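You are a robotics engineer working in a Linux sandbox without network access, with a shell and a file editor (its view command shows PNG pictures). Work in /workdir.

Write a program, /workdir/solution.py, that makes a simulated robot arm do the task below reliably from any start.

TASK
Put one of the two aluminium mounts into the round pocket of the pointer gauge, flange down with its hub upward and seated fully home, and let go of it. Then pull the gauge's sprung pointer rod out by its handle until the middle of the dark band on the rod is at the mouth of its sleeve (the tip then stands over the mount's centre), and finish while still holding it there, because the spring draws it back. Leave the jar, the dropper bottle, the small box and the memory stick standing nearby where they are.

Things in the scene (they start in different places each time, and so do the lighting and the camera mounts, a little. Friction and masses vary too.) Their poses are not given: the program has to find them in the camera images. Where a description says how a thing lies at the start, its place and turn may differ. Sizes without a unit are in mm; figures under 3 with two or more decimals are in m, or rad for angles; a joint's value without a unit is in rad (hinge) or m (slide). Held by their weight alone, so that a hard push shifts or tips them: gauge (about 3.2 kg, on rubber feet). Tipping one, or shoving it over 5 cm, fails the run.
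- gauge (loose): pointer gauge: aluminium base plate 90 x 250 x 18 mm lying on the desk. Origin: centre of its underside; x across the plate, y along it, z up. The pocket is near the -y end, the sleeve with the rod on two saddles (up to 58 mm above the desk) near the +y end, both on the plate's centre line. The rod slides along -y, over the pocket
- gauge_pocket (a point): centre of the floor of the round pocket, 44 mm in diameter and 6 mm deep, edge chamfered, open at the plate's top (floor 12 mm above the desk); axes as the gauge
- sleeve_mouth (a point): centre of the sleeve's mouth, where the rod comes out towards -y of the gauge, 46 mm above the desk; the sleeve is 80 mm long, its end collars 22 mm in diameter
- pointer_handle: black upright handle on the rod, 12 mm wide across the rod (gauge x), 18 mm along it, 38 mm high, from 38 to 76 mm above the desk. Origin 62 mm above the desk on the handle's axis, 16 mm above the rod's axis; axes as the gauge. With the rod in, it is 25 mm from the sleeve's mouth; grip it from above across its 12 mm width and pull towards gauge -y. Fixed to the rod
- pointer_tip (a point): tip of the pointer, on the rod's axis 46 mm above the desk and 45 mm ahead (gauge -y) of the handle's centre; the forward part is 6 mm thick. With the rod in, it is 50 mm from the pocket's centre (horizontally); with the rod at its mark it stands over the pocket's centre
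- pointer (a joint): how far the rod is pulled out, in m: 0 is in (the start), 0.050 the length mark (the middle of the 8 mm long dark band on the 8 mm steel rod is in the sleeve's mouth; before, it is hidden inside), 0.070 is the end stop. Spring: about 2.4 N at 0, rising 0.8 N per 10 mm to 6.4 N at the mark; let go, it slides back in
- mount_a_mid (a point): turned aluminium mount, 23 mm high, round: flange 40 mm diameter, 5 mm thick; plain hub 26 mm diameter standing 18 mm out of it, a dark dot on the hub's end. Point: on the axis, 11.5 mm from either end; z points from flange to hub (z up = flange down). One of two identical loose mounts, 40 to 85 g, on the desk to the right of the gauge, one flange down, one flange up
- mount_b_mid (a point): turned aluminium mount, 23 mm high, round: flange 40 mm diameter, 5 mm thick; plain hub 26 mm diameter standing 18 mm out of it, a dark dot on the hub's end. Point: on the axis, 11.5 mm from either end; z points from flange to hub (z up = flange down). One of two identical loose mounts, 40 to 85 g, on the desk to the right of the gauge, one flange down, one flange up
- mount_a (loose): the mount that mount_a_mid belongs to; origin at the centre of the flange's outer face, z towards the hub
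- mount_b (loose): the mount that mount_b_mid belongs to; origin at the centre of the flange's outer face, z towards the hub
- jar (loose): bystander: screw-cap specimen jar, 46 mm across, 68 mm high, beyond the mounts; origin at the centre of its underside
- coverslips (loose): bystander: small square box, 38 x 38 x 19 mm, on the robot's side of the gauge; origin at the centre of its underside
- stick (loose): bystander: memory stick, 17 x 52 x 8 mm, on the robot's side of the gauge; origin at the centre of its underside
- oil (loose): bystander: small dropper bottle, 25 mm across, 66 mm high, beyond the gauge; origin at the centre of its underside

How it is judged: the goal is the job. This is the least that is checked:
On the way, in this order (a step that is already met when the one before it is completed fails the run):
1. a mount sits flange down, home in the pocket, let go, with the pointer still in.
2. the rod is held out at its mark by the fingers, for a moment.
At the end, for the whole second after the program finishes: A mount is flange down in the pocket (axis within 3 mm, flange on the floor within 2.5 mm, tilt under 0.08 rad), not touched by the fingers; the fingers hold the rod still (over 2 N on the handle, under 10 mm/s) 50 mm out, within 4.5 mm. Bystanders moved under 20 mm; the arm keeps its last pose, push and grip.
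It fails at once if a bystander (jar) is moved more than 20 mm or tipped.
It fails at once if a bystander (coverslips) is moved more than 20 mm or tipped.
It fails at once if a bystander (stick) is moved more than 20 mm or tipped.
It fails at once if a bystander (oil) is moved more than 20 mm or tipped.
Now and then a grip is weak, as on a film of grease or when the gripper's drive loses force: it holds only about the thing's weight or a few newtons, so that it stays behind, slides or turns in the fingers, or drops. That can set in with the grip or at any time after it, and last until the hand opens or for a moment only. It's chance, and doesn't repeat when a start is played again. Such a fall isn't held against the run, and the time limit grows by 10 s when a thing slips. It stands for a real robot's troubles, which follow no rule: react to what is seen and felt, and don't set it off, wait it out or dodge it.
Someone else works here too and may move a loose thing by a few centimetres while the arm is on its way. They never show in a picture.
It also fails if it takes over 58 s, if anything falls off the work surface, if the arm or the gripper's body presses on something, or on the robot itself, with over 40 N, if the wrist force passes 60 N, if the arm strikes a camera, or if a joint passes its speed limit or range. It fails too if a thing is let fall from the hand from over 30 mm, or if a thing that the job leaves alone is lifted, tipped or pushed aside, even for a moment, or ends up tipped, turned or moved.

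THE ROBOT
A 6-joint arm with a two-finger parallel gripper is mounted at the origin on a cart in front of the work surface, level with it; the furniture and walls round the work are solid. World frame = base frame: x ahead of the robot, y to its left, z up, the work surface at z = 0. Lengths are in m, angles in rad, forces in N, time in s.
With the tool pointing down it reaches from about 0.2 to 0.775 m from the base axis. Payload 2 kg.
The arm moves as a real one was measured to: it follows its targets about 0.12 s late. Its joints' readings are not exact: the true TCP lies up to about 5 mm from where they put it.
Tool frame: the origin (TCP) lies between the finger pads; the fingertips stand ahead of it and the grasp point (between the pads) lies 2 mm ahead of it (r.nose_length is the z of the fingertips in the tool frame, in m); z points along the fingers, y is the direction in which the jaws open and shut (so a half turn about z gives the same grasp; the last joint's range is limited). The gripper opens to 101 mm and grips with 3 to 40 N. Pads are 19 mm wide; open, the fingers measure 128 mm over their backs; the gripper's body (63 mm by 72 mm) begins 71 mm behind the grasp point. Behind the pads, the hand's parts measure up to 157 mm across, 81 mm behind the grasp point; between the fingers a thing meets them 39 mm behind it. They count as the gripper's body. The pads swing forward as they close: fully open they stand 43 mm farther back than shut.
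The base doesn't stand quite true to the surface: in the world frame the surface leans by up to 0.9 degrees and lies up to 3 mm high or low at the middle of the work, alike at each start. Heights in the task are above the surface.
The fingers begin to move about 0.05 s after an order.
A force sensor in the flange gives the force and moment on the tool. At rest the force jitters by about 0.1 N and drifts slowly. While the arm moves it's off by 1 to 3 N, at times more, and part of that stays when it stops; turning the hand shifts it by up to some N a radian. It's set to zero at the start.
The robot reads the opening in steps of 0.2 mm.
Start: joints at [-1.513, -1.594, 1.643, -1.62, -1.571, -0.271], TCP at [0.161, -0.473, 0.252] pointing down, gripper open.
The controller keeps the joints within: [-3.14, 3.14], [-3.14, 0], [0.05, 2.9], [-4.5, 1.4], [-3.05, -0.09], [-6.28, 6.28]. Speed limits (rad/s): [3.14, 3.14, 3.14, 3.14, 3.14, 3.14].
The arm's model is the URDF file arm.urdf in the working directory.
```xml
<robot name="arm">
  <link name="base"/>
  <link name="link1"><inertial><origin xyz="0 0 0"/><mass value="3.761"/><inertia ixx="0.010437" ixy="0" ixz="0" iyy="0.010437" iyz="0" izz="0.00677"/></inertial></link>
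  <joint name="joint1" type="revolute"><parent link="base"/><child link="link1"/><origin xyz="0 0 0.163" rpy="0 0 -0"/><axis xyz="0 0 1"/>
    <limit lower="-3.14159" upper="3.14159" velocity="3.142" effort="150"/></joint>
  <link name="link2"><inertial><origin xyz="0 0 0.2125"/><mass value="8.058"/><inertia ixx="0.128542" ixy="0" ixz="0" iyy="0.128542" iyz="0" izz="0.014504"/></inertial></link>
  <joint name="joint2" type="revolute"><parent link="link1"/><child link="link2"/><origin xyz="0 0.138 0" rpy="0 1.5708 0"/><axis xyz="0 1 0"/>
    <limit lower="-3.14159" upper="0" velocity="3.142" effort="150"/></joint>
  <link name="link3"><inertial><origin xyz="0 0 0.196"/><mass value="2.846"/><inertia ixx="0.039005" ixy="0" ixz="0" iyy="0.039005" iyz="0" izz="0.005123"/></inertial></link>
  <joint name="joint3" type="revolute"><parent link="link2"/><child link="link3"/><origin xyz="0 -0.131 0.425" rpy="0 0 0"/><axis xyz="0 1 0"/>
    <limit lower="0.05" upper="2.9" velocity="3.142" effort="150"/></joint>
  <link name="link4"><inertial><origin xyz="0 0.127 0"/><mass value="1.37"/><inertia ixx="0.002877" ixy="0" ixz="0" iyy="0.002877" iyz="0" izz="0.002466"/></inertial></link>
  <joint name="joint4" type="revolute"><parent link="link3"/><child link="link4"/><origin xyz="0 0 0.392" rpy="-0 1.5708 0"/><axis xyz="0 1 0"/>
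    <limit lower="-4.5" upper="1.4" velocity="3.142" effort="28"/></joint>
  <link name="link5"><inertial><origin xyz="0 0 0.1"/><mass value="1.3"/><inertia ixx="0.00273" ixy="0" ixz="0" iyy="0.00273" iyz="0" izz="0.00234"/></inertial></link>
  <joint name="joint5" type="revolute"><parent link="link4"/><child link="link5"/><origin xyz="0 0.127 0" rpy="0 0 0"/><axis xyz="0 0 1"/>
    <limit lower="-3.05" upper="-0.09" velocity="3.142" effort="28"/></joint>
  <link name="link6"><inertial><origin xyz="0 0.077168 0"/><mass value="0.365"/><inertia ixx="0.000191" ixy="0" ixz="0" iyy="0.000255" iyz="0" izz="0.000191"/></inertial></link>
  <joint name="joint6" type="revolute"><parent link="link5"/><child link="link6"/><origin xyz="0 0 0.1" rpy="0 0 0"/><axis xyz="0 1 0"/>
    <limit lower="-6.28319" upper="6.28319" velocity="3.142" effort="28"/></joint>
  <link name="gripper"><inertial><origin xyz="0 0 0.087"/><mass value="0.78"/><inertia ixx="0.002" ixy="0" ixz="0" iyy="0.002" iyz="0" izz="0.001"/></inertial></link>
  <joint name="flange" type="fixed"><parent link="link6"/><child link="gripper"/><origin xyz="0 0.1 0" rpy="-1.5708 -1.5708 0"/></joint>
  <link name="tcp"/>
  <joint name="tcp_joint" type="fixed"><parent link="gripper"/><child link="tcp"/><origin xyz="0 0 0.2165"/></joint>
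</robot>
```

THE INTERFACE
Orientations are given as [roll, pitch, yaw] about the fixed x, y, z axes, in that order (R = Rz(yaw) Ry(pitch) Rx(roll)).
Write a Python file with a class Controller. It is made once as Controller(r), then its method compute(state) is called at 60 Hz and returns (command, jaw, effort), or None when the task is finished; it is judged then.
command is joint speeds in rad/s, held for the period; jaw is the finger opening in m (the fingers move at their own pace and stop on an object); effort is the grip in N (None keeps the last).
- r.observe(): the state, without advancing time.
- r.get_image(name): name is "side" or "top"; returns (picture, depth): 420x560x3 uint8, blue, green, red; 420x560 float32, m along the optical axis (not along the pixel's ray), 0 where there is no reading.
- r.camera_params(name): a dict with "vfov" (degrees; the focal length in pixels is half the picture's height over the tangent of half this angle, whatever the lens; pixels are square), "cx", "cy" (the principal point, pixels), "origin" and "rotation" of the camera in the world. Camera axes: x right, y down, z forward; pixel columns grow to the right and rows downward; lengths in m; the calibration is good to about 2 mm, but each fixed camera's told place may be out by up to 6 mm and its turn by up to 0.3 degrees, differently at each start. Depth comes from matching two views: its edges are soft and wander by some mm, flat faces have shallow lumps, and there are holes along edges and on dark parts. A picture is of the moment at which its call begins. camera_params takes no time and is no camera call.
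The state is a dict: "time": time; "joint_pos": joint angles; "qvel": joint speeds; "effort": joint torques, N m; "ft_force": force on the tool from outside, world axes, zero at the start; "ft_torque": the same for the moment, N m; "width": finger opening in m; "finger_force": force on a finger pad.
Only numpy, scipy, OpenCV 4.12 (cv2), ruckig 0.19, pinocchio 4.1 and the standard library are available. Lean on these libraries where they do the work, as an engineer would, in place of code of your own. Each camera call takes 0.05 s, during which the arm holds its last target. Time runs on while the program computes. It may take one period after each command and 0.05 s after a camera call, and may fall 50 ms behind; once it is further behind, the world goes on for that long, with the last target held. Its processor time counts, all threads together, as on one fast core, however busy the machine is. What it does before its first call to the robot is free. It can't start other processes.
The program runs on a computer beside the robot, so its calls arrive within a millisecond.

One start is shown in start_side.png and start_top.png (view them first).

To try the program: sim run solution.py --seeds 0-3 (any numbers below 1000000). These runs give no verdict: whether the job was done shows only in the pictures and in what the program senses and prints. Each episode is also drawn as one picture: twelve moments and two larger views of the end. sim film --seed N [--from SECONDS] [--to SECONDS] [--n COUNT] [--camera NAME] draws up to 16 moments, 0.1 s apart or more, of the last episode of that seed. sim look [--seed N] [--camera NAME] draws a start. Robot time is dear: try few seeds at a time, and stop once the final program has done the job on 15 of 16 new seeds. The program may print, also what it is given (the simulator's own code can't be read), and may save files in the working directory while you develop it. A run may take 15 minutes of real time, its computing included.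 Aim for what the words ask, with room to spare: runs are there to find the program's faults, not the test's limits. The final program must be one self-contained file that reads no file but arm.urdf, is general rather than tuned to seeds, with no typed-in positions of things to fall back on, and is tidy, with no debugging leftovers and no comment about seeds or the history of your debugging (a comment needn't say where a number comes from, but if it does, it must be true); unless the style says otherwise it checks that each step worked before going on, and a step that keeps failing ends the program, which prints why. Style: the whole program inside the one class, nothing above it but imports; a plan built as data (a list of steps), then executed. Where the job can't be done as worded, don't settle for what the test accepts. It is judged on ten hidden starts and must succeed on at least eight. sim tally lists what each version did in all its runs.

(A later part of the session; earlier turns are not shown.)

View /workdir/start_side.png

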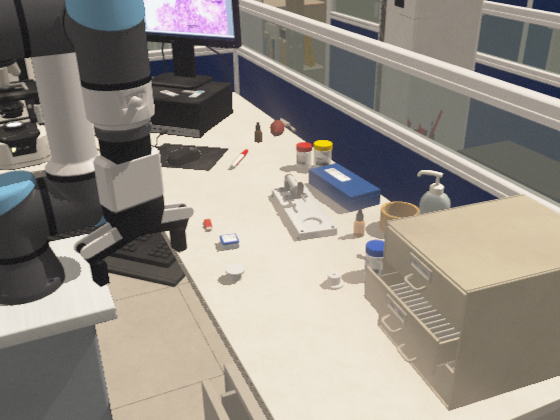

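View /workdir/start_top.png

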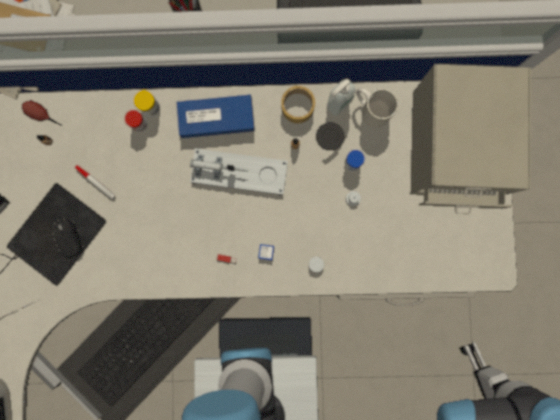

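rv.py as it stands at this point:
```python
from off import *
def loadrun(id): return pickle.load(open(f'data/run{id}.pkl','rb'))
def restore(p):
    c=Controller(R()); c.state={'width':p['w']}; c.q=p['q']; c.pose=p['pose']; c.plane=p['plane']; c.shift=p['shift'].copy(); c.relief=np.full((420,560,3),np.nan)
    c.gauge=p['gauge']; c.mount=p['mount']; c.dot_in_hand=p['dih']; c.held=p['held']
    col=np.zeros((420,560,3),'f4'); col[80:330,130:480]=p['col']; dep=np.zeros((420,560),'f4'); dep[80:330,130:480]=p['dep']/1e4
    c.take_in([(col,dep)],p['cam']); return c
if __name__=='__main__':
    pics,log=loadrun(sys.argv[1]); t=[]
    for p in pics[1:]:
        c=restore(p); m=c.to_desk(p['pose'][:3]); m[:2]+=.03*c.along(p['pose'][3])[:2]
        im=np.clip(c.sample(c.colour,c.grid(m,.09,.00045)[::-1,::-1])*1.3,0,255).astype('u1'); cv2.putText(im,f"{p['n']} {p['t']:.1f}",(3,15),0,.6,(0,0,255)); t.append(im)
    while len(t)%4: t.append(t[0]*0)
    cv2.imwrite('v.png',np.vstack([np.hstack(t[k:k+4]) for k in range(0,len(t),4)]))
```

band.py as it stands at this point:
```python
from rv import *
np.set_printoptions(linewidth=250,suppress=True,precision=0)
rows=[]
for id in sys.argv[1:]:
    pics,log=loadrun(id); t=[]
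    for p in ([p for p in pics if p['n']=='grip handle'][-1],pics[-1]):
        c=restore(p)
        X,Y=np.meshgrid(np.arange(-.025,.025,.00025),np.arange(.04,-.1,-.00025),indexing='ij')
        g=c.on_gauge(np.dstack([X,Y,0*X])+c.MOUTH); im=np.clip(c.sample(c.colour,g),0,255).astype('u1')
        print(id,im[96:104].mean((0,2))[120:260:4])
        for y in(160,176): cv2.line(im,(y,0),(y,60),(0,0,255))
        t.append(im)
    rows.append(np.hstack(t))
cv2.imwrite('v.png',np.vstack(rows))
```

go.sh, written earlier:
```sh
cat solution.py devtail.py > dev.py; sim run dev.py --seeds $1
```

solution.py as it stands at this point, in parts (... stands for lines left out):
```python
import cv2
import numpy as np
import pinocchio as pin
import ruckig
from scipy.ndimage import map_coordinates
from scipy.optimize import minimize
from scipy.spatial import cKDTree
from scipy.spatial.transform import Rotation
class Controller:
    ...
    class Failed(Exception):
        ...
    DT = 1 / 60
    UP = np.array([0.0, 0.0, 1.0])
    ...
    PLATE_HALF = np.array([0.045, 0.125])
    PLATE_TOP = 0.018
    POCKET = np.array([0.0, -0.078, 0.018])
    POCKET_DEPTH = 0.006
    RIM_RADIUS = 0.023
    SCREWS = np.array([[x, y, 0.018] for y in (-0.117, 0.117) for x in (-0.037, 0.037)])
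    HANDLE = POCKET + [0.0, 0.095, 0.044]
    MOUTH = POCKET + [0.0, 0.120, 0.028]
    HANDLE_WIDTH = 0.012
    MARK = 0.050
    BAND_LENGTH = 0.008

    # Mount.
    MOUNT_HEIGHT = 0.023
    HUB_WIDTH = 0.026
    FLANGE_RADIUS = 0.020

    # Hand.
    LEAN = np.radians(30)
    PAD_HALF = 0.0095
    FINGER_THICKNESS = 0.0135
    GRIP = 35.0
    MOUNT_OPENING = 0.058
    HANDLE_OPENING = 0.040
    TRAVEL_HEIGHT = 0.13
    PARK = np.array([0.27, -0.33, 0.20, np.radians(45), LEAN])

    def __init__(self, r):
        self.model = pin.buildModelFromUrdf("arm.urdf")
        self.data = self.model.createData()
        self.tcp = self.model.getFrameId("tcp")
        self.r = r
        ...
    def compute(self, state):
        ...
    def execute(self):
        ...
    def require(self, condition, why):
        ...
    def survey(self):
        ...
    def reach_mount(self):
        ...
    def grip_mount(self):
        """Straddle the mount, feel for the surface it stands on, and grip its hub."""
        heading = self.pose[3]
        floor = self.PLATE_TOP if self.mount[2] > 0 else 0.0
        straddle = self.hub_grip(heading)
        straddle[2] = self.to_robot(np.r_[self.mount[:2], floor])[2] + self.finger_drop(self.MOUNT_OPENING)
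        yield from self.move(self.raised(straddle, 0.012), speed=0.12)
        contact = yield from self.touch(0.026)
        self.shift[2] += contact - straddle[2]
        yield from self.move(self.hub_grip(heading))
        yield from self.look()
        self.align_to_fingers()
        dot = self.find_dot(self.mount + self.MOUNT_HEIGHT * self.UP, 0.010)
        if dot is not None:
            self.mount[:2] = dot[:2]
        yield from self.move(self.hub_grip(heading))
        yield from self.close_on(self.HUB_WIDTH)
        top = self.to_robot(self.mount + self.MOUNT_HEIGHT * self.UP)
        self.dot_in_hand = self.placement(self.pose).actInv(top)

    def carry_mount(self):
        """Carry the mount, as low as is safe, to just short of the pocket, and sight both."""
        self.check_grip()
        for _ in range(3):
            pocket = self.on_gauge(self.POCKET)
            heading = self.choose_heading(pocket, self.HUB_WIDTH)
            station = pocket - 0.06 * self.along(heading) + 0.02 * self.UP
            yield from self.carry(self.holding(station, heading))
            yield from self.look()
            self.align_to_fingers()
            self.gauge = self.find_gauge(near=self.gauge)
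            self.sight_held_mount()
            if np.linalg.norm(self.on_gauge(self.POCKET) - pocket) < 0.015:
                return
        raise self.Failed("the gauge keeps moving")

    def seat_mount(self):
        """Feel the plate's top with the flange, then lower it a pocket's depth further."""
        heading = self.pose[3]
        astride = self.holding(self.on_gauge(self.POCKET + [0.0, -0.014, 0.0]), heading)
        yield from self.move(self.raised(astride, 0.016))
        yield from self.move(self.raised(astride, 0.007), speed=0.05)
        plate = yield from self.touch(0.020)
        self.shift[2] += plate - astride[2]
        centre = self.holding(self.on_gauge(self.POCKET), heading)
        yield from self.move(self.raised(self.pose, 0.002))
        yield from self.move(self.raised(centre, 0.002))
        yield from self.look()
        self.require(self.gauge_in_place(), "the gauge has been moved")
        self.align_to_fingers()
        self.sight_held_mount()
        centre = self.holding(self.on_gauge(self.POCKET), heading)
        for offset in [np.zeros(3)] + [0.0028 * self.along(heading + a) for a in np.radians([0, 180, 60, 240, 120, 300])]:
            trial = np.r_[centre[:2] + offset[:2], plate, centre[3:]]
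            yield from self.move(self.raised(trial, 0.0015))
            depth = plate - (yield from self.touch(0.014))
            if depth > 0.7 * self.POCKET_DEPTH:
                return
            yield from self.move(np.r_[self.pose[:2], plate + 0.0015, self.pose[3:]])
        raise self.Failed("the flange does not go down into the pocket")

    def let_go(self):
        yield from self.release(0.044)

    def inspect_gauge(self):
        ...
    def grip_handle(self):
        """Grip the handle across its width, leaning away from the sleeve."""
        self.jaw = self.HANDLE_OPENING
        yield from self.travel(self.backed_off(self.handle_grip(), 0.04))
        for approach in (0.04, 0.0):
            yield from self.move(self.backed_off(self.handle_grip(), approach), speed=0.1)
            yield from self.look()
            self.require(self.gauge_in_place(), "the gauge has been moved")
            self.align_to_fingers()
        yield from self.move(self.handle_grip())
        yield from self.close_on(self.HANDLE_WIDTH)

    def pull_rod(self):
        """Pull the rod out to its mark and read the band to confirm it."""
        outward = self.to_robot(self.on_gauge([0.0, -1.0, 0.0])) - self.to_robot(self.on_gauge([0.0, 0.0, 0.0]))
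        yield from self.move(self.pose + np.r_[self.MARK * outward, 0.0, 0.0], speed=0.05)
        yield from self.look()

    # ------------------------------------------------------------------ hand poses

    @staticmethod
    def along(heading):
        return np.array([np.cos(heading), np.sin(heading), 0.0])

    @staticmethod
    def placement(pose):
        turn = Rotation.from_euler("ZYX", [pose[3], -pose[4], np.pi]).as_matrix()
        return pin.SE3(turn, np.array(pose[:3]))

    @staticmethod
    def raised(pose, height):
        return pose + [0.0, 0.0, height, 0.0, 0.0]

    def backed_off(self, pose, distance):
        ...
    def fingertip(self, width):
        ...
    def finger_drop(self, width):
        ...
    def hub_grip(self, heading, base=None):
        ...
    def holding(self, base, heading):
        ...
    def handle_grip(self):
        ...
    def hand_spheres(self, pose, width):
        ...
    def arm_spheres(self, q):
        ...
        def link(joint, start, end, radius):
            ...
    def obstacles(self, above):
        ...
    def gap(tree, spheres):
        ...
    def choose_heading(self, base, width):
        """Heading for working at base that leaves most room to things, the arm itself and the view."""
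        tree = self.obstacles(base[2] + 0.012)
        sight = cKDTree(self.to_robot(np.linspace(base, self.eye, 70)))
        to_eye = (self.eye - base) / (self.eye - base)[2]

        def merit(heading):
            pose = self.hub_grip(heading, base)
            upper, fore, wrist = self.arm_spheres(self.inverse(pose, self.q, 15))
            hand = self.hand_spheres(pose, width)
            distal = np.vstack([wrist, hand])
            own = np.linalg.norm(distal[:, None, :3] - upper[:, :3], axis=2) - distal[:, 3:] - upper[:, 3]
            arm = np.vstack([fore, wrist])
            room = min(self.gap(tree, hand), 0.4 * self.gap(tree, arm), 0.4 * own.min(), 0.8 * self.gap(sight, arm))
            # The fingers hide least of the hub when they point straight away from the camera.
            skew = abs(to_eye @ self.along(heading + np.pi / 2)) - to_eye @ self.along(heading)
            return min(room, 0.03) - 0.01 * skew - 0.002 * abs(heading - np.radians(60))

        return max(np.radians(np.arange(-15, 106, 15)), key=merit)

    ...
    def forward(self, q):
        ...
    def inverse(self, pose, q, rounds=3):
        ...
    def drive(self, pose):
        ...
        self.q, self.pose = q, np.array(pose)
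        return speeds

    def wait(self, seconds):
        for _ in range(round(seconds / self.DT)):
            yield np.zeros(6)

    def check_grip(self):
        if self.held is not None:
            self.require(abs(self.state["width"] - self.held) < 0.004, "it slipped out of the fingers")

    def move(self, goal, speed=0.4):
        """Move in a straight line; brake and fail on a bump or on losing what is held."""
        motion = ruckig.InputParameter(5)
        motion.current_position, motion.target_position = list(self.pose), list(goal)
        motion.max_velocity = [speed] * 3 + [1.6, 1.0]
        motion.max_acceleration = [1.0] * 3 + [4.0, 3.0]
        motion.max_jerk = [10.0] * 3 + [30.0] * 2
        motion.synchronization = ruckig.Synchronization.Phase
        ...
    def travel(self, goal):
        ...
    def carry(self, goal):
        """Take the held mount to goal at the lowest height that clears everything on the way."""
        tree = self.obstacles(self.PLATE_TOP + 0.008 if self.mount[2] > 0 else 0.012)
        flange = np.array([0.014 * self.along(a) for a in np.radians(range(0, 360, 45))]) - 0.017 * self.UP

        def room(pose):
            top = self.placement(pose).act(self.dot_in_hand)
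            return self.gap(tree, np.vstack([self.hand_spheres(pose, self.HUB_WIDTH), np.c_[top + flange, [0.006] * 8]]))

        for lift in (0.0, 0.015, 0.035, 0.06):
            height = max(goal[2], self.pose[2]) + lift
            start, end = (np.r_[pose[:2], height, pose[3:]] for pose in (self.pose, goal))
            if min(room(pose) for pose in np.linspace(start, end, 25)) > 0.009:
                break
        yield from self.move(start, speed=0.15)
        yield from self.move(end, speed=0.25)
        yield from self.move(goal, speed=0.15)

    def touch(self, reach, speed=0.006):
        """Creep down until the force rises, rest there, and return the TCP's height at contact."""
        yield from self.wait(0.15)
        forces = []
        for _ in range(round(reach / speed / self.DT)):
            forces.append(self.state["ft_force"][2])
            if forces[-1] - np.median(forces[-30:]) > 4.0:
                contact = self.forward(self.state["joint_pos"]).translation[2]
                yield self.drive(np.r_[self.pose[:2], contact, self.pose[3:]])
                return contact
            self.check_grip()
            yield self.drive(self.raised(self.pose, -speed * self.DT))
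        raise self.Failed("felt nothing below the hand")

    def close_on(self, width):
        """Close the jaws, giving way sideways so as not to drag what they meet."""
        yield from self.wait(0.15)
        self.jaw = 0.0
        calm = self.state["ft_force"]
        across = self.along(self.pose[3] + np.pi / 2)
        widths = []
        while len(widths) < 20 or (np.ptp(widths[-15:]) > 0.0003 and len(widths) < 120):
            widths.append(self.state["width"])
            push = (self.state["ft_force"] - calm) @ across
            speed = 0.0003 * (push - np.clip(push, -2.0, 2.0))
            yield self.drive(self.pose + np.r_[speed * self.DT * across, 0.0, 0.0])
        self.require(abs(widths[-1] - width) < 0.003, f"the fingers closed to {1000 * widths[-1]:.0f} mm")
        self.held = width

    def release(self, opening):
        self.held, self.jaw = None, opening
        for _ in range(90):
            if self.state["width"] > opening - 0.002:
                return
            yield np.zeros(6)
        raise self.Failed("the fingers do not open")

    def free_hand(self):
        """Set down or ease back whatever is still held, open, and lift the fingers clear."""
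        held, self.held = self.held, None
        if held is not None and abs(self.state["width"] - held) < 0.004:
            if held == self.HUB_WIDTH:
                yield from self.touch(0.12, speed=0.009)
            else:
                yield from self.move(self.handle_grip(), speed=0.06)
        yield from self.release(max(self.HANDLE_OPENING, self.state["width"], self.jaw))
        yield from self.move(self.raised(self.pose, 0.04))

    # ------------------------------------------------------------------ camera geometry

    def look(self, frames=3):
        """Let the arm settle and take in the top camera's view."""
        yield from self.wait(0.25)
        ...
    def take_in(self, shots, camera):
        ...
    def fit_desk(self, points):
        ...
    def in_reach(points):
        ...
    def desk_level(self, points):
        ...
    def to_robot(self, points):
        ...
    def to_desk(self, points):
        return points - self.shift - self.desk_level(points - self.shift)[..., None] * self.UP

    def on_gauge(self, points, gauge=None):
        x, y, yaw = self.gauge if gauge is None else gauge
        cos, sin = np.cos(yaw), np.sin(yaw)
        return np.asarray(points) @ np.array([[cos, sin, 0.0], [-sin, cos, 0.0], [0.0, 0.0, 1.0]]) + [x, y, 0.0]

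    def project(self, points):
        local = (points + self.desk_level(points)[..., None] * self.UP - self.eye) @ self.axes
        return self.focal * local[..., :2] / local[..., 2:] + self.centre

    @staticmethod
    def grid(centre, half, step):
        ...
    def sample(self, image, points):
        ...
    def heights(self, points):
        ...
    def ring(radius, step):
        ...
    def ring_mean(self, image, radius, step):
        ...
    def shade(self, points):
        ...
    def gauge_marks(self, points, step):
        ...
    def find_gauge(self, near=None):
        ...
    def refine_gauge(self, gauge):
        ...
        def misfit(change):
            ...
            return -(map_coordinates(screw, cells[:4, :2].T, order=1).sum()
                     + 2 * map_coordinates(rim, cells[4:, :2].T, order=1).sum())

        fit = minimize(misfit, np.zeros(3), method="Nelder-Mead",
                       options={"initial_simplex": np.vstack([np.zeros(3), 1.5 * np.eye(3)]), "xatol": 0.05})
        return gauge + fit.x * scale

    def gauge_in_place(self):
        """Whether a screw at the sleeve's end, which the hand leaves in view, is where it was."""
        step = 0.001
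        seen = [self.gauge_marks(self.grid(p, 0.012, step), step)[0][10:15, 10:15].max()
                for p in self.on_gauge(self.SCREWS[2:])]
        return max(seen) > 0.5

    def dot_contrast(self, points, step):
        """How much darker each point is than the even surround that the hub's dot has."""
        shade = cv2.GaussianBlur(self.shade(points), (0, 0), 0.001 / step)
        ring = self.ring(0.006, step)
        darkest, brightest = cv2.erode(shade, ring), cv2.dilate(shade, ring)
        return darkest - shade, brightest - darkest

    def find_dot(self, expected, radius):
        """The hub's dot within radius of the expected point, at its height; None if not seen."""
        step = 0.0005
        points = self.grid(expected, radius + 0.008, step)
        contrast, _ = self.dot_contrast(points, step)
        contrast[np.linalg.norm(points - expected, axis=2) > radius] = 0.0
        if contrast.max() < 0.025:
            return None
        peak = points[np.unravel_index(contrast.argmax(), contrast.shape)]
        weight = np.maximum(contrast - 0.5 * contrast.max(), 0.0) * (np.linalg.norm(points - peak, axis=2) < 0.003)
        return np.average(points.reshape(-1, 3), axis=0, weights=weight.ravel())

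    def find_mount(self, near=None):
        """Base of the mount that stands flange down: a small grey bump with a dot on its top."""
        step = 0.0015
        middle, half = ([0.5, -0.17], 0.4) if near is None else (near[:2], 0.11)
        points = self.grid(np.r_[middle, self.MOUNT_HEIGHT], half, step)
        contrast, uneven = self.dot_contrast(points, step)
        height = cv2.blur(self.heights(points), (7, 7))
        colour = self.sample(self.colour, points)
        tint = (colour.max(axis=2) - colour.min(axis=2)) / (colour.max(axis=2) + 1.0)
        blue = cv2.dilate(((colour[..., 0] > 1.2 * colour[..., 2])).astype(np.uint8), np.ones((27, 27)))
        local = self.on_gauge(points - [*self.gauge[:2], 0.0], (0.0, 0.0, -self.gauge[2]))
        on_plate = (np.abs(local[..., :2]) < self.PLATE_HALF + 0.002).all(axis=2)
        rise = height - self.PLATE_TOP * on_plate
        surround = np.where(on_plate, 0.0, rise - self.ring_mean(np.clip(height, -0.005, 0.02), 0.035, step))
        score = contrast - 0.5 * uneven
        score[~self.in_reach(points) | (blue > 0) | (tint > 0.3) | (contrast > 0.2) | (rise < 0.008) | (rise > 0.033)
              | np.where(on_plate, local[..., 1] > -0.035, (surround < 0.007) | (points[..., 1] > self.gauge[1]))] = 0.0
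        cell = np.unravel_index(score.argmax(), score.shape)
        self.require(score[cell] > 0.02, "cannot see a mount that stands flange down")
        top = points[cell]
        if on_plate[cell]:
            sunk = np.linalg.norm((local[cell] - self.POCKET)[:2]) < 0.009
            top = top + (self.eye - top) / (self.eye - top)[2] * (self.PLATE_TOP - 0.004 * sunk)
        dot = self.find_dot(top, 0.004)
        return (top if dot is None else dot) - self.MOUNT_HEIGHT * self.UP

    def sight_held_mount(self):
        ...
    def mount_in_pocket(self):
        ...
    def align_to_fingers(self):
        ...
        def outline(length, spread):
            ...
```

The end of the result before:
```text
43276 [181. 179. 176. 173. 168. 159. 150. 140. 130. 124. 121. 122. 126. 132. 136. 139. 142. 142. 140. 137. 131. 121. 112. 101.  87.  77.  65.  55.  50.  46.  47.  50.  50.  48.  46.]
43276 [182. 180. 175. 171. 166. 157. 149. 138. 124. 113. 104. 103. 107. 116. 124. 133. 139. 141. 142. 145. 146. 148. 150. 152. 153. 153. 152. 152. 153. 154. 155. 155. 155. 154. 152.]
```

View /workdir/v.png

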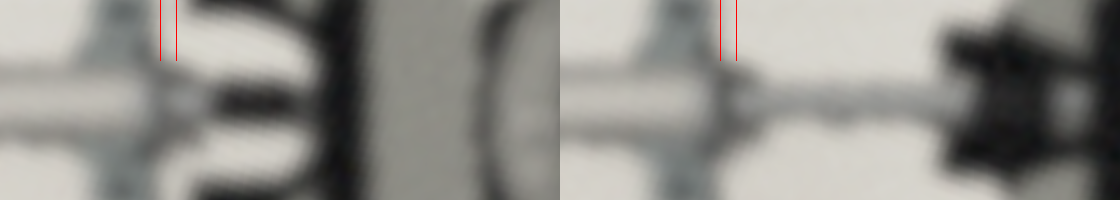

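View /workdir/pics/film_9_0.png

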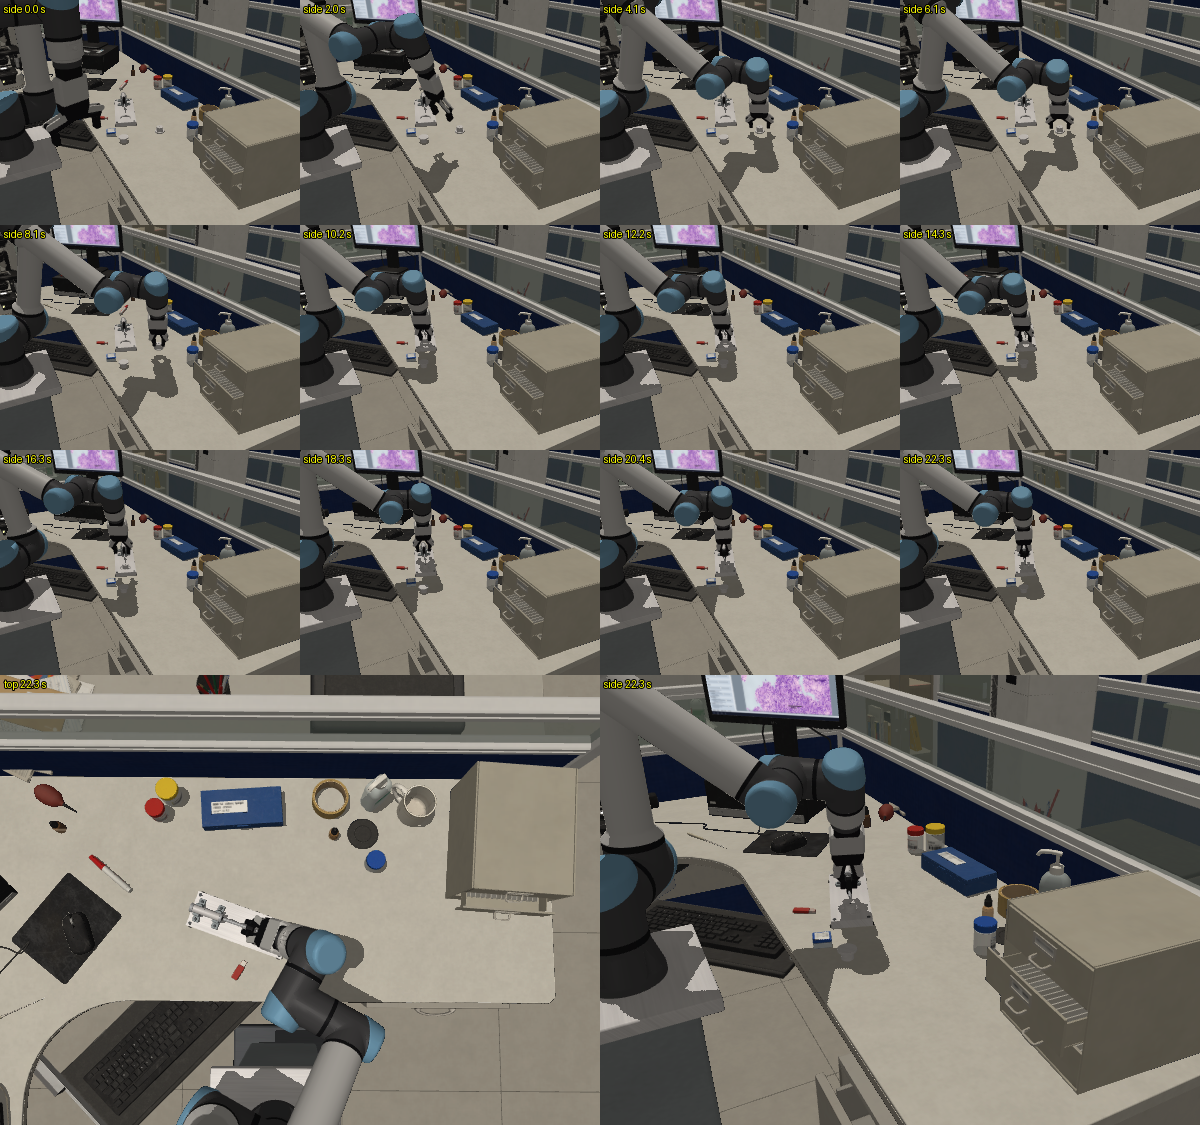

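```bash
cd /workdir; cat > ed.py <<'E'
class Ed:
    def __enter__(e): e.s=open('solution.py').read(); return e
    def __exit__(e,t,*a):
        if t is None: open('solution.py','w').write(e.s)
    def rep(e,a,b):
        assert e.s.count(a)==1,a
        e.s=e.s.replace(a,b)
    def fn(e,name,nxt,new):
        a=e.s.index('    def '+name+'('); b=e.s.index(nxt,a+5); e.s=e.s[:a]+new.lstrip('\n')+'\n'+e.s[b:]
E
python3 - <<'E'
from ed import Ed
with Ed() as e:
    e.rep("floor = self.PLATE_TOP if self.mount[2] > 0 else 0.0","floor = self.PLATE_TOP if self.over_plate(self.mount) else 0.0")
    e.rep('''        yield from self.move(self.raised(astride, 0.007), speed=0.05)
        plate = yield from self.touch(0.020)
        self.shift[2] += plate - astride[2]
''','''        plate = yield from self.touch(0.028)
        # The desk's height is known to a few mm; any more means the mount has slid in the fingers.
        surprise = plate - astride[2]
        slide = surprise - np.clip(surprise, -0.003, 0.003)
        self.shift[2] += surprise - slide
        self.dot_in_hand -= slide * self.placement(self.pose).rotation[2]
''')
    e.fn('pull_rod','    # -----','''
    def pull_rod(self):
        """Pull the rod out to its mark, making up for any slip that the camera shows."""
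        ends = self.to_robot(self.on_gauge([[0.0, 0.0, 0.0], [0.0, -1.0, 0.0]]))
        outward = np.r_[ends[1] - ends[0], 0.0, 0.0]
        short = self.MARK
        for _ in range(4):
            yield from self.move(self.pose + short * outward, speed=0.05)
            yield from self.wait(0.2)
            yield from self.look()
            self.require(self.gauge_in_place(), "the gauge has been moved")
            short = self.MARK - self.rod_travel()
            if abs(short) < 0.002:
                return
            self.require(abs(short) < 0.007, f"the handle slid {1000 * short:.0f} mm in the fingers")
        raise self.Failed("the rod does not stay at its mark")
''')
    e.fn('obstacles','    @staticmethod','''
    def obstacles(self, with_plate):
        """Tree of the points, in the robot's frame, of all that stands on the desk, bar the mount."""
        points = self.relief[::2, ::2].reshape(-1, 3)
        points = points[(points[:, 2] > 0.012) & (np.hypot(*(points - self.mount)[:, :2].T) > 0.032)]
        if not with_plate:
            points = points[~self.over_plate(points, 0.008) | (points[:, 2] > self.PLATE_TOP + 0.012)]
        rod = np.linspace(self.HANDLE + [0.0, -0.045, -0.016], self.MOUTH, 12)
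        handle = np.linspace(self.HANDLE, self.HANDLE + 0.014 * self.UP, 3)
        return cKDTree(self.to_robot(np.vstack([points, self.on_gauge(rod), self.on_gauge(handle)])))
''')
    e.rep("self.obstacles(base[2] + 0.012)","self.obstacles(with_plate=not self.over_plate(base))")
    e.rep("self.obstacles(self.PLATE_TOP + 0.008 if self.mount[2] > 0 else 0.012)","self.obstacles(with_plate=False)")
    e.rep("25)) > 0.009","25)) > 0.015")
    e.rep("def touch(self, reach, speed=0.006)","def touch(self, reach, speed=0.008)")
    e.fn('close_on','    def release','''
    def close_on(self, width):
        """Close the jaws gently, giving way to side and upward forces so as not to drag or press."""
        yield from self.wait(0.15)
        calm = self.state["ft_force"]
        ways = np.array([self.along(self.pose[3] + np.pi / 2), self.UP])
        widths = []
        while self.jaw > 0.0 or (np.ptp(widths[-12:]) > 0.0003 and len(widths) < 150):
            widths.append(self.state["width"])
            self.jaw = max(0.0, self.jaw - (0.07 if self.jaw > width - 0.004 else 0.2) * self.DT)
            push = ways @ (self.state["ft_force"] - calm)
            self.require(np.abs(push).max() < 25.0, "the closing fingers ran into something")
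            give = 0.0003 * (push - np.clip(push, -2.0, 2.0)) @ ways
            yield self.drive(self.pose + np.r_[give * self.DT, 0.0, 0.0])
        self.held = width
        self.check_grip()
''')
    e.fn('check_grip','    def move','''
    def check_grip(self):
        """Fail unless the jaws stand at the width of what they should hold, less the pads' give."""
        if self.held is not None:
            width = self.state["width"]
            self.require(-0.005 < width - self.held < 0.002, f"grip lost, the jaws are at {1000 * width:.0f} mm")
''')
    e.fn('free_hand','    # -----','''
    def free_hand(self):
        """Set down or ease back whatever is still held, open, and lift the fingers clear."""
        held, self.held = self.held, None
        if held is not None:
            yield from self.wait(0.3)
            if self.state["width"] > held / 2:
                yield from (self.touch(0.12) if held == self.HUB_WIDTH else self.move(self.handle_grip(), speed=0.06))
        yield from self.release(max(self.RELEASE_OPENING, self.state["width"]))
        yield from self.move(self.raised(self.pose, 0.04))
''')
    e.rep("self.release(0.044)","self.release(self.RELEASE_OPENING)")
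    e.rep("    HANDLE_OPENING = 0.040\n","    HANDLE_OPENING = 0.040\n    RELEASE_OPENING = 0.044\n")
    e.rep("    BAND_LENGTH = 0.008\n","")
    e.rep("    FLANGE_RADIUS = 0.020\n","")
    e.rep("    HANDLE_WIDTH = 0.012\n","    HANDLE_EDGE = HANDLE + [0.0, 0.009, 0.014]  # top edge that faces the sleeve\n    HANDLE_WIDTH = 0.012\n")
    e.rep('''    def project(self''','''    def from_gauge(self, points):
        return self.on_gauge(points - np.r_[self.gauge[:2], 0.0], (0.0, 0.0, -self.gauge[2]))

    def over_plate(self, points, margin=0.002):
        return (np.abs(self.from_gauge(points)[..., :2]) < self.PLATE_HALF + margin).all(axis=-1)

    def project(self''')
    e.rep('''        local = self.on_gauge(points - [*self.gauge[:2], 0.0], (0.0, 0.0, -self.gauge[2]))
        on_plate = (np.abs(local[..., :2]) < self.PLATE_HALF + 0.002).all(axis=2)
''','''        local, on_plate = self.from_gauge(points), self.over_plate(points)
''')
    e.fn('gauge_in_place','    def dot_contrast','''
    def gauge_in_place(self):
        """Whether a screw at the sleeve's end, which the hand leaves in view, is where it was."""
        step = 0.0005
        for expected in self.on_gauge(self.SCREWS[2:]):
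            points = self.grid(expected, 0.016, step)
            screw = cv2.GaussianBlur(self.gauge_marks(points, step)[0], (0, 0), 2.4)[16:-16, 16:-16]
            seen = points[16:-16, 16:-16][np.unravel_index(screw.argmax(), screw.shape)]
            if screw.max() > 0.35 and np.linalg.norm(seen - expected) < 0.0025:
                return True
        return False

    def rod_travel(self):
        """How far the rod is out, from where the black handle ends along its centre line."""
        step = 0.00025
        travel = np.arange(self.MARK + 0.016, self.MARK - 0.024, -step)
        line = np.array([[self.HANDLE_EDGE + [x, -t, 0.0] for t in travel] for x in (-0.001, 0.0, 0.001)])
        profile = self.sample(self.picture, self.on_gauge(line)).mean(axis=0)
        # Shadows on the rod make edges too, but only the handle's begins in black.
        reach = round(0.004 / step)
        dark, light = profile[:-2 * reach], profile[2 * reach:]
        cell = np.argmax(1.0 / (dark + 20.0) - 1.0 / (light + 20.0))
        self.require(light[cell] > 1.4 * dark[cell], "cannot see the handle's edge")
        span = slice(cell, min(cell + 3 * reach, len(profile)))
        rise = np.gradient(profile)[span]
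        return np.average(travel[span], weights=np.maximum(rise - 0.5 * rise.max(), 0.0))
''')
E
cat >> devtail.py <<'E'
    def rod_travel(s):
        t=super().rod_travel(); s.say('  rod',round(t*1e3,1)); return t
E
python3 -c "
from rv import *
p,l=loadrun(43276); c=restore(p[-1]); print(c.rod_travel(),c.gauge_in_place())"; sh go.sh 1-4
```

```text
0.05015975914382806 True
seed 1: ran (24.17 s, 0.37 s of it while the program computed)
  peaks (forces smoothed over 0.04 s; joint_speed as a share of its limit): {'wrist_N': 8.71, 'joint_speed': 0.35}
  printed:
    ID 43251
      0.4 OK survey hd -71 w 100.1 gauge [0.6163 0.1861 0.314 ] mount [ 0.5702 -0.3198  0.    ]
      3.2   shift [  8.5 -10.   -0.9]
      3.2 OK reach mount hd 15 w 58.0
      4.8   touch 16.3 after 5.1
      5.5   shift [  8. -10.   6.]
      5.5   dot [-0.  -0.1]
      6.6 OK grip mount hd 15 w 23.4
      9.4   shift [ 6. -7.  6.]
      9.4   gauge d [-0.1 -0.  -2.4]
      9.4   dot None
      9.4 OK carry mount hd 90 w 23.4
     12.4   touch 49.5 after 17.3
     13.4   shift [ 6.5 -6.5  4.7]
     13.4   dot None
     14.8   touch 43.5 after 7.5
     14.8 OK seat mount hd 90 w 23.4
     15.0 OK let go hd 90 w 43.0
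     16.6   gauge d [0.1 0.  0.4]
     16.6   dot [ 0.1 -0.7]
     16.6 OK inspect gauge hd 90 w 44.1 gauge [0.6164 0.1861 0.312 ] mount [ 0.5704 -0.3197  0.    ]
     18.3   shift [ 4.5 -6.   4.7]
     19.3   shift [ 6.  -6.5  4.7]
     20.3 OK grip handle hd 108 w 11.0
     22.1   rod 47.7
     22.9   rod 50.9
     22.9 OK pull rod hd 108 w 11.0
    22.9 s: mount seated, rod held at its mark.
seed 2: ran (26.51 s, 0.39 s of it while the program computed)
  peaks (forces smoothed over 0.04 s; joint_speed as a share of its limit): {'wrist_N': 10.16, 'joint_speed': 0.51}; upsets: ['mount_a was moved 19 mm at 1.9 s']
  printed:
    ID 41893
      0.4 OK survey hd -71 w 100.1 gauge [ 0.6085  0.1956 -0.0648] mount [ 0.3585 -0.2708 -0.    ]
      3.6   shift [-2.5 -1.  -3.3]
      6.3   shift [-1.  -3.  -3.3]
      6.3 OK reach mount hd 15 w 58.0
      8.0   touch 16.2 after 6.4
      8.8   shift [-1.5 -1.   2.3]
      8.8   dot [-0.  0.]
      9.9 OK grip mount hd 15 w 23.4
     12.6   shift [-4.  -0.   2.3]
     12.6   gauge d [-0.1 -0.2 -3.7]
     12.6   dot [0.1 0.7]
     12.6 OK carry mount hd 90 w 23.4
     15.6   touch 49.5 after 16.6
     16.6   shift [-4.5 -0.   1.8]
     16.6   dot [-0.5 -0.2]
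     17.9   touch 43.5 after 7.5
     17.9 OK seat mount hd 90 w 23.4
     18.1 OK let go hd 90 w 43.0
     19.7   gauge d [-0.1  0.2  0. ]
     19.7   dot [-1.1 -0.5]
     19.7 OK inspect gauge hd 90 w 44.1 gauge [ 0.6083  0.1956 -0.0684] mount [ 0.3753 -0.2805 -0.    ]
     21.5   shift [-4.5 -0.5  1.8]
     22.5   shift [-4.  -0.5  1.8]
     23.4 OK grip handle hd 86 w 11.0
     25.2   rod 49.1
     25.2 OK pull rod hd 86 w 11.0
    25.2 s: mount seated, rod held at its mark.
seed 3: ran (24.58 s, 0.28 s of it while the program computed)
  peaks (forces smoothed over 0.04 s; joint_speed as a share of its limit): {'wrist_N': 9.5, 'joint_speed': 0.47}; upsets: ['mount_a was moved 25 mm at 1.5 s']
  printed:
    ID 43416
      0.4 OK survey hd -71 w 100.1 gauge [ 0.6075 -0.0538 -0.0043] mount [ 0.4526 -0.3219  0.    ]
      3.8   shift [ 0.5  4.5 -3.4]
      4.7   shift [-0.   5.  -3.4]
      4.7 OK reach mount hd 75 w 58.0
      6.6   touch 16.0 after 8.5
      7.4   shift [-0.   4.5  0.1]
      7.4   dot [0. 0.]
      8.5 OK grip mount hd 75 w 23.2
     10.3   shift [3.5 5.  0.1]
     10.3   gauge d [-0.6 -0.  -1.1]
     10.3   dot [2.8 1.6]
     10.3 OK carry mount hd 60 w 23.2
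     12.9   touch 49.9 after 14.2
     13.9   shift [2.5 6.5 1.9]
     13.9   dot [-1.2  1.4]
     15.2   touch 43.9 after 7.5
     15.2 OK seat mount hd 60 w 23.2
     15.4 OK let go hd 60 w 43.0
     16.9   gauge d [0.5 0.2 1.1]
     16.9   dot [-0.8 -0.1]
     16.9 OK inspect gauge hd 60 w 44.1 gauge [ 0.6074 -0.0537 -0.0043] mount [ 0.4398 -0.3003  0.    ]
     18.7   shift [2.5 6.5 1.9]
     19.7   shift [2.  7.5 1.9]
     20.7 OK grip handle hd 90 w 11.2
     22.4   rod 46.6
     23.3   rod 49.2
     23.3 OK pull rod hd 90 w 11.0
    23.3 s: mount seated, rod held at its mark.
seed 4: ran (22.46 s, 0.33 s of it while the program computed)
  peaks (forces smoothed over 0.04 s; joint_speed as a share of its limit): {'wrist_N': 11.27, 'joint_speed': 0.39}
  printed:
    ID 43468
      0.4 OK survey hd -71 w 100.1 gauge [ 0.5625  0.014  -0.2777] mount [ 0.5657 -0.2409  0.    ]
      3.5   shift [10.5 -2.5  4.9]
      3.5 OK reach mount hd 45 w 58.0
      5.2   touch 15.8 after 6.5
      6.0   shift [10.  -1.  10.4]
      6.0   dot [ 0.1 -0.1]
      7.1 OK grip mount hd 45 w 23.4
      8.9   shift [ 9.  -1.  10.4]
      8.9   gauge d [0.3 0.3 1.2]
      8.9   dot [ 0.8 -0.6]
      8.9 OK carry mount hd 60 w 23.4
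     11.8   touch 49.7 after 16.0
     12.8   shift [ 8.5 -0.  10.4]
     12.8   dot [-0.6  0.5]
     14.1   touch 43.7 after 7.5
     14.1 OK seat mount hd 60 w 23.4
     14.3 OK let go hd 60 w 43.0
     15.8   gauge d [-0.5 -0.3 -1.3]
     15.8   dot [-0.3  0.4]
     15.8 OK inspect gauge hd 60 w 44.1 gauge [ 0.5623  0.014  -0.2777] mount [ 0.5656 -0.2409  0.    ]
     17.6   shift [ 7.   0.5 10.4]
     18.6   shift [ 7.   0.5 10.4]
     19.4 OK grip handle hd 74 w 11.0
     21.2   rod 50.1
     21.2 OK pull rod hd 74 w 11.0
    21.2 s: mount seated, rod held at its mark.
seed 1 drawn, picture: /workdir/pics/film_13_1.png
seed 2 drawn, picture: /workdir/pics/film_13_2.png
seed 3 drawn, picture: /workdir/pics/film_13_3.png
seed 4 drawn, picture: /workdir/pics/film_13_4.png
4 run
```

```bash
cd /workdir; python3 rv.py 43251; mv v.png v2.png; cat > band.py <<'E'
from rv import *
np.set_printoptions(linewidth=250,suppress=True,precision=0)
rows=[]
for id in sys.argv[1:]:
    pics,log=loadrun(id); t=[]
    ps=[p for p in pics if p['n']=='pull rod']
    for p in ([p for p in pics if p['n']=='grip handle'][-1],ps[0],ps[-1]):
        c=restore(p)
        X,Y=np.meshgrid(np.arange(-.025,.025,.00025),np.arange(.04,-.1,-.00025),indexing='ij')
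        g=c.on_gauge(np.dstack([X,Y,0*X+.03])+c.MOUTH); im=np.clip(c.sample(c.colour,g),0,255).astype('u1')
        o=224 if not t else 424
        print(id,im[96:104].mean((0,2))[o-48:o+49:4])
        cv2.line(im,(o,0),(o,40),(0,0,255))
        t.append(im)
    rows.append(np.hstack(t))
cv2.imwrite('v.png',np.vstack(rows))
E
python3 band.py 43276 43251 41893 43416 43468
```

View /workdir/v.png

View /workdir/v2.png

```text
43276 [122. 120. 123. 128. 134. 138. 141. 142. 141. 138. 134. 124. 114. 103.  88.  77.  66.  55.  49.  44.  44.  47.  47.  45.  44.]
43276 [149. 149. 149. 148. 147. 146. 145. 144. 139. 134. 125. 110.  98.  82.  67.  57.  47.  42.  41.  40.  40.  40.  39.  39.  38.]
43276 [149. 149. 149. 148. 147. 146. 145. 144. 139. 134. 125. 110.  98.  82.  67.  57.  47.  42.  41.  40.  40.  40.  39.  39.  38.]
43251 [112. 115. 119. 126. 132. 136. 139. 140. 138. 132. 126. 113. 101.  88.  71.  59.  47.  40.  36.  31.  30.  30.  31.  33.  32.]
43251 [133. 126. 120. 113. 108. 101.  96.  90.  83.  77.  69.  60.  53.  44.  37.  33.  30.  30.  30.  31.  32.  33.  34.  34.  33.]
43251 [146. 144. 141. 135. 130. 123. 116. 110. 102.  97.  91.  84.  78.  68.  57.  48.  40.  36.  33.  30.  30.  31.  34.  37.  36.]
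41893 [118. 106.  98.  92.  93.  98. 104. 110. 113. 114. 111. 106.  99.  88.  79.  69.  60.  55.  50.  48.  48.  47.  47.  47.  47.]
41893 [162. 162. 162. 160. 157. 153. 147. 142. 135. 124. 116. 102.  90.  79.  67.  60.  53.  50.  49.  46.  45.  43.  42.  41.  39.]
41893 [162. 162. 162. 160. 157. 153. 147. 142. 135. 124. 116. 102.  90.  79.  67.  60.  53.  50.  49.  46.  45.  43.  42.  41.  39.]
43416 [152. 159. 164. 164. 165. 167. 168. 166. 163. 154. 146. 135. 117. 103.  87.  74.  67.  61.  60.  59.  59.  60.  60.  58.  60.]
43416 [158. 153. 145. 138. 131. 124. 119. 111. 105.  97.  85.  76.  66.  61.  58.  55.  54.  54.  55.  56.  56.  56.  57.  57.  59.]
43416 [171. 170. 165. 159. 151. 142. 135. 127. 122. 117. 110. 104.  94.  84.  74.  65.  60.  55.  53.  54.  54.  55.  55.  56.  55.]
43468 [130. 132. 136. 141. 145. 149. 153. 155. 153. 149. 141. 130. 118. 100.  85.  71.  59.  53.  47.  43.  41.  42.  44.  45.  44.]
43468 [159. 157. 154. 151. 148. 147. 144. 141. 138. 129. 120. 107.  90.  76.  61.  53.  48.  44.  43.  43.  43.  43.  43.  42.  43.]
43468 [159. 157. 154. 151. 148. 147. 144. 141. 138. 129. 120. 107.  90.  76.  61.  53.  48.  44.  43.  43.  43.  43.  43.  42.  43.]
```

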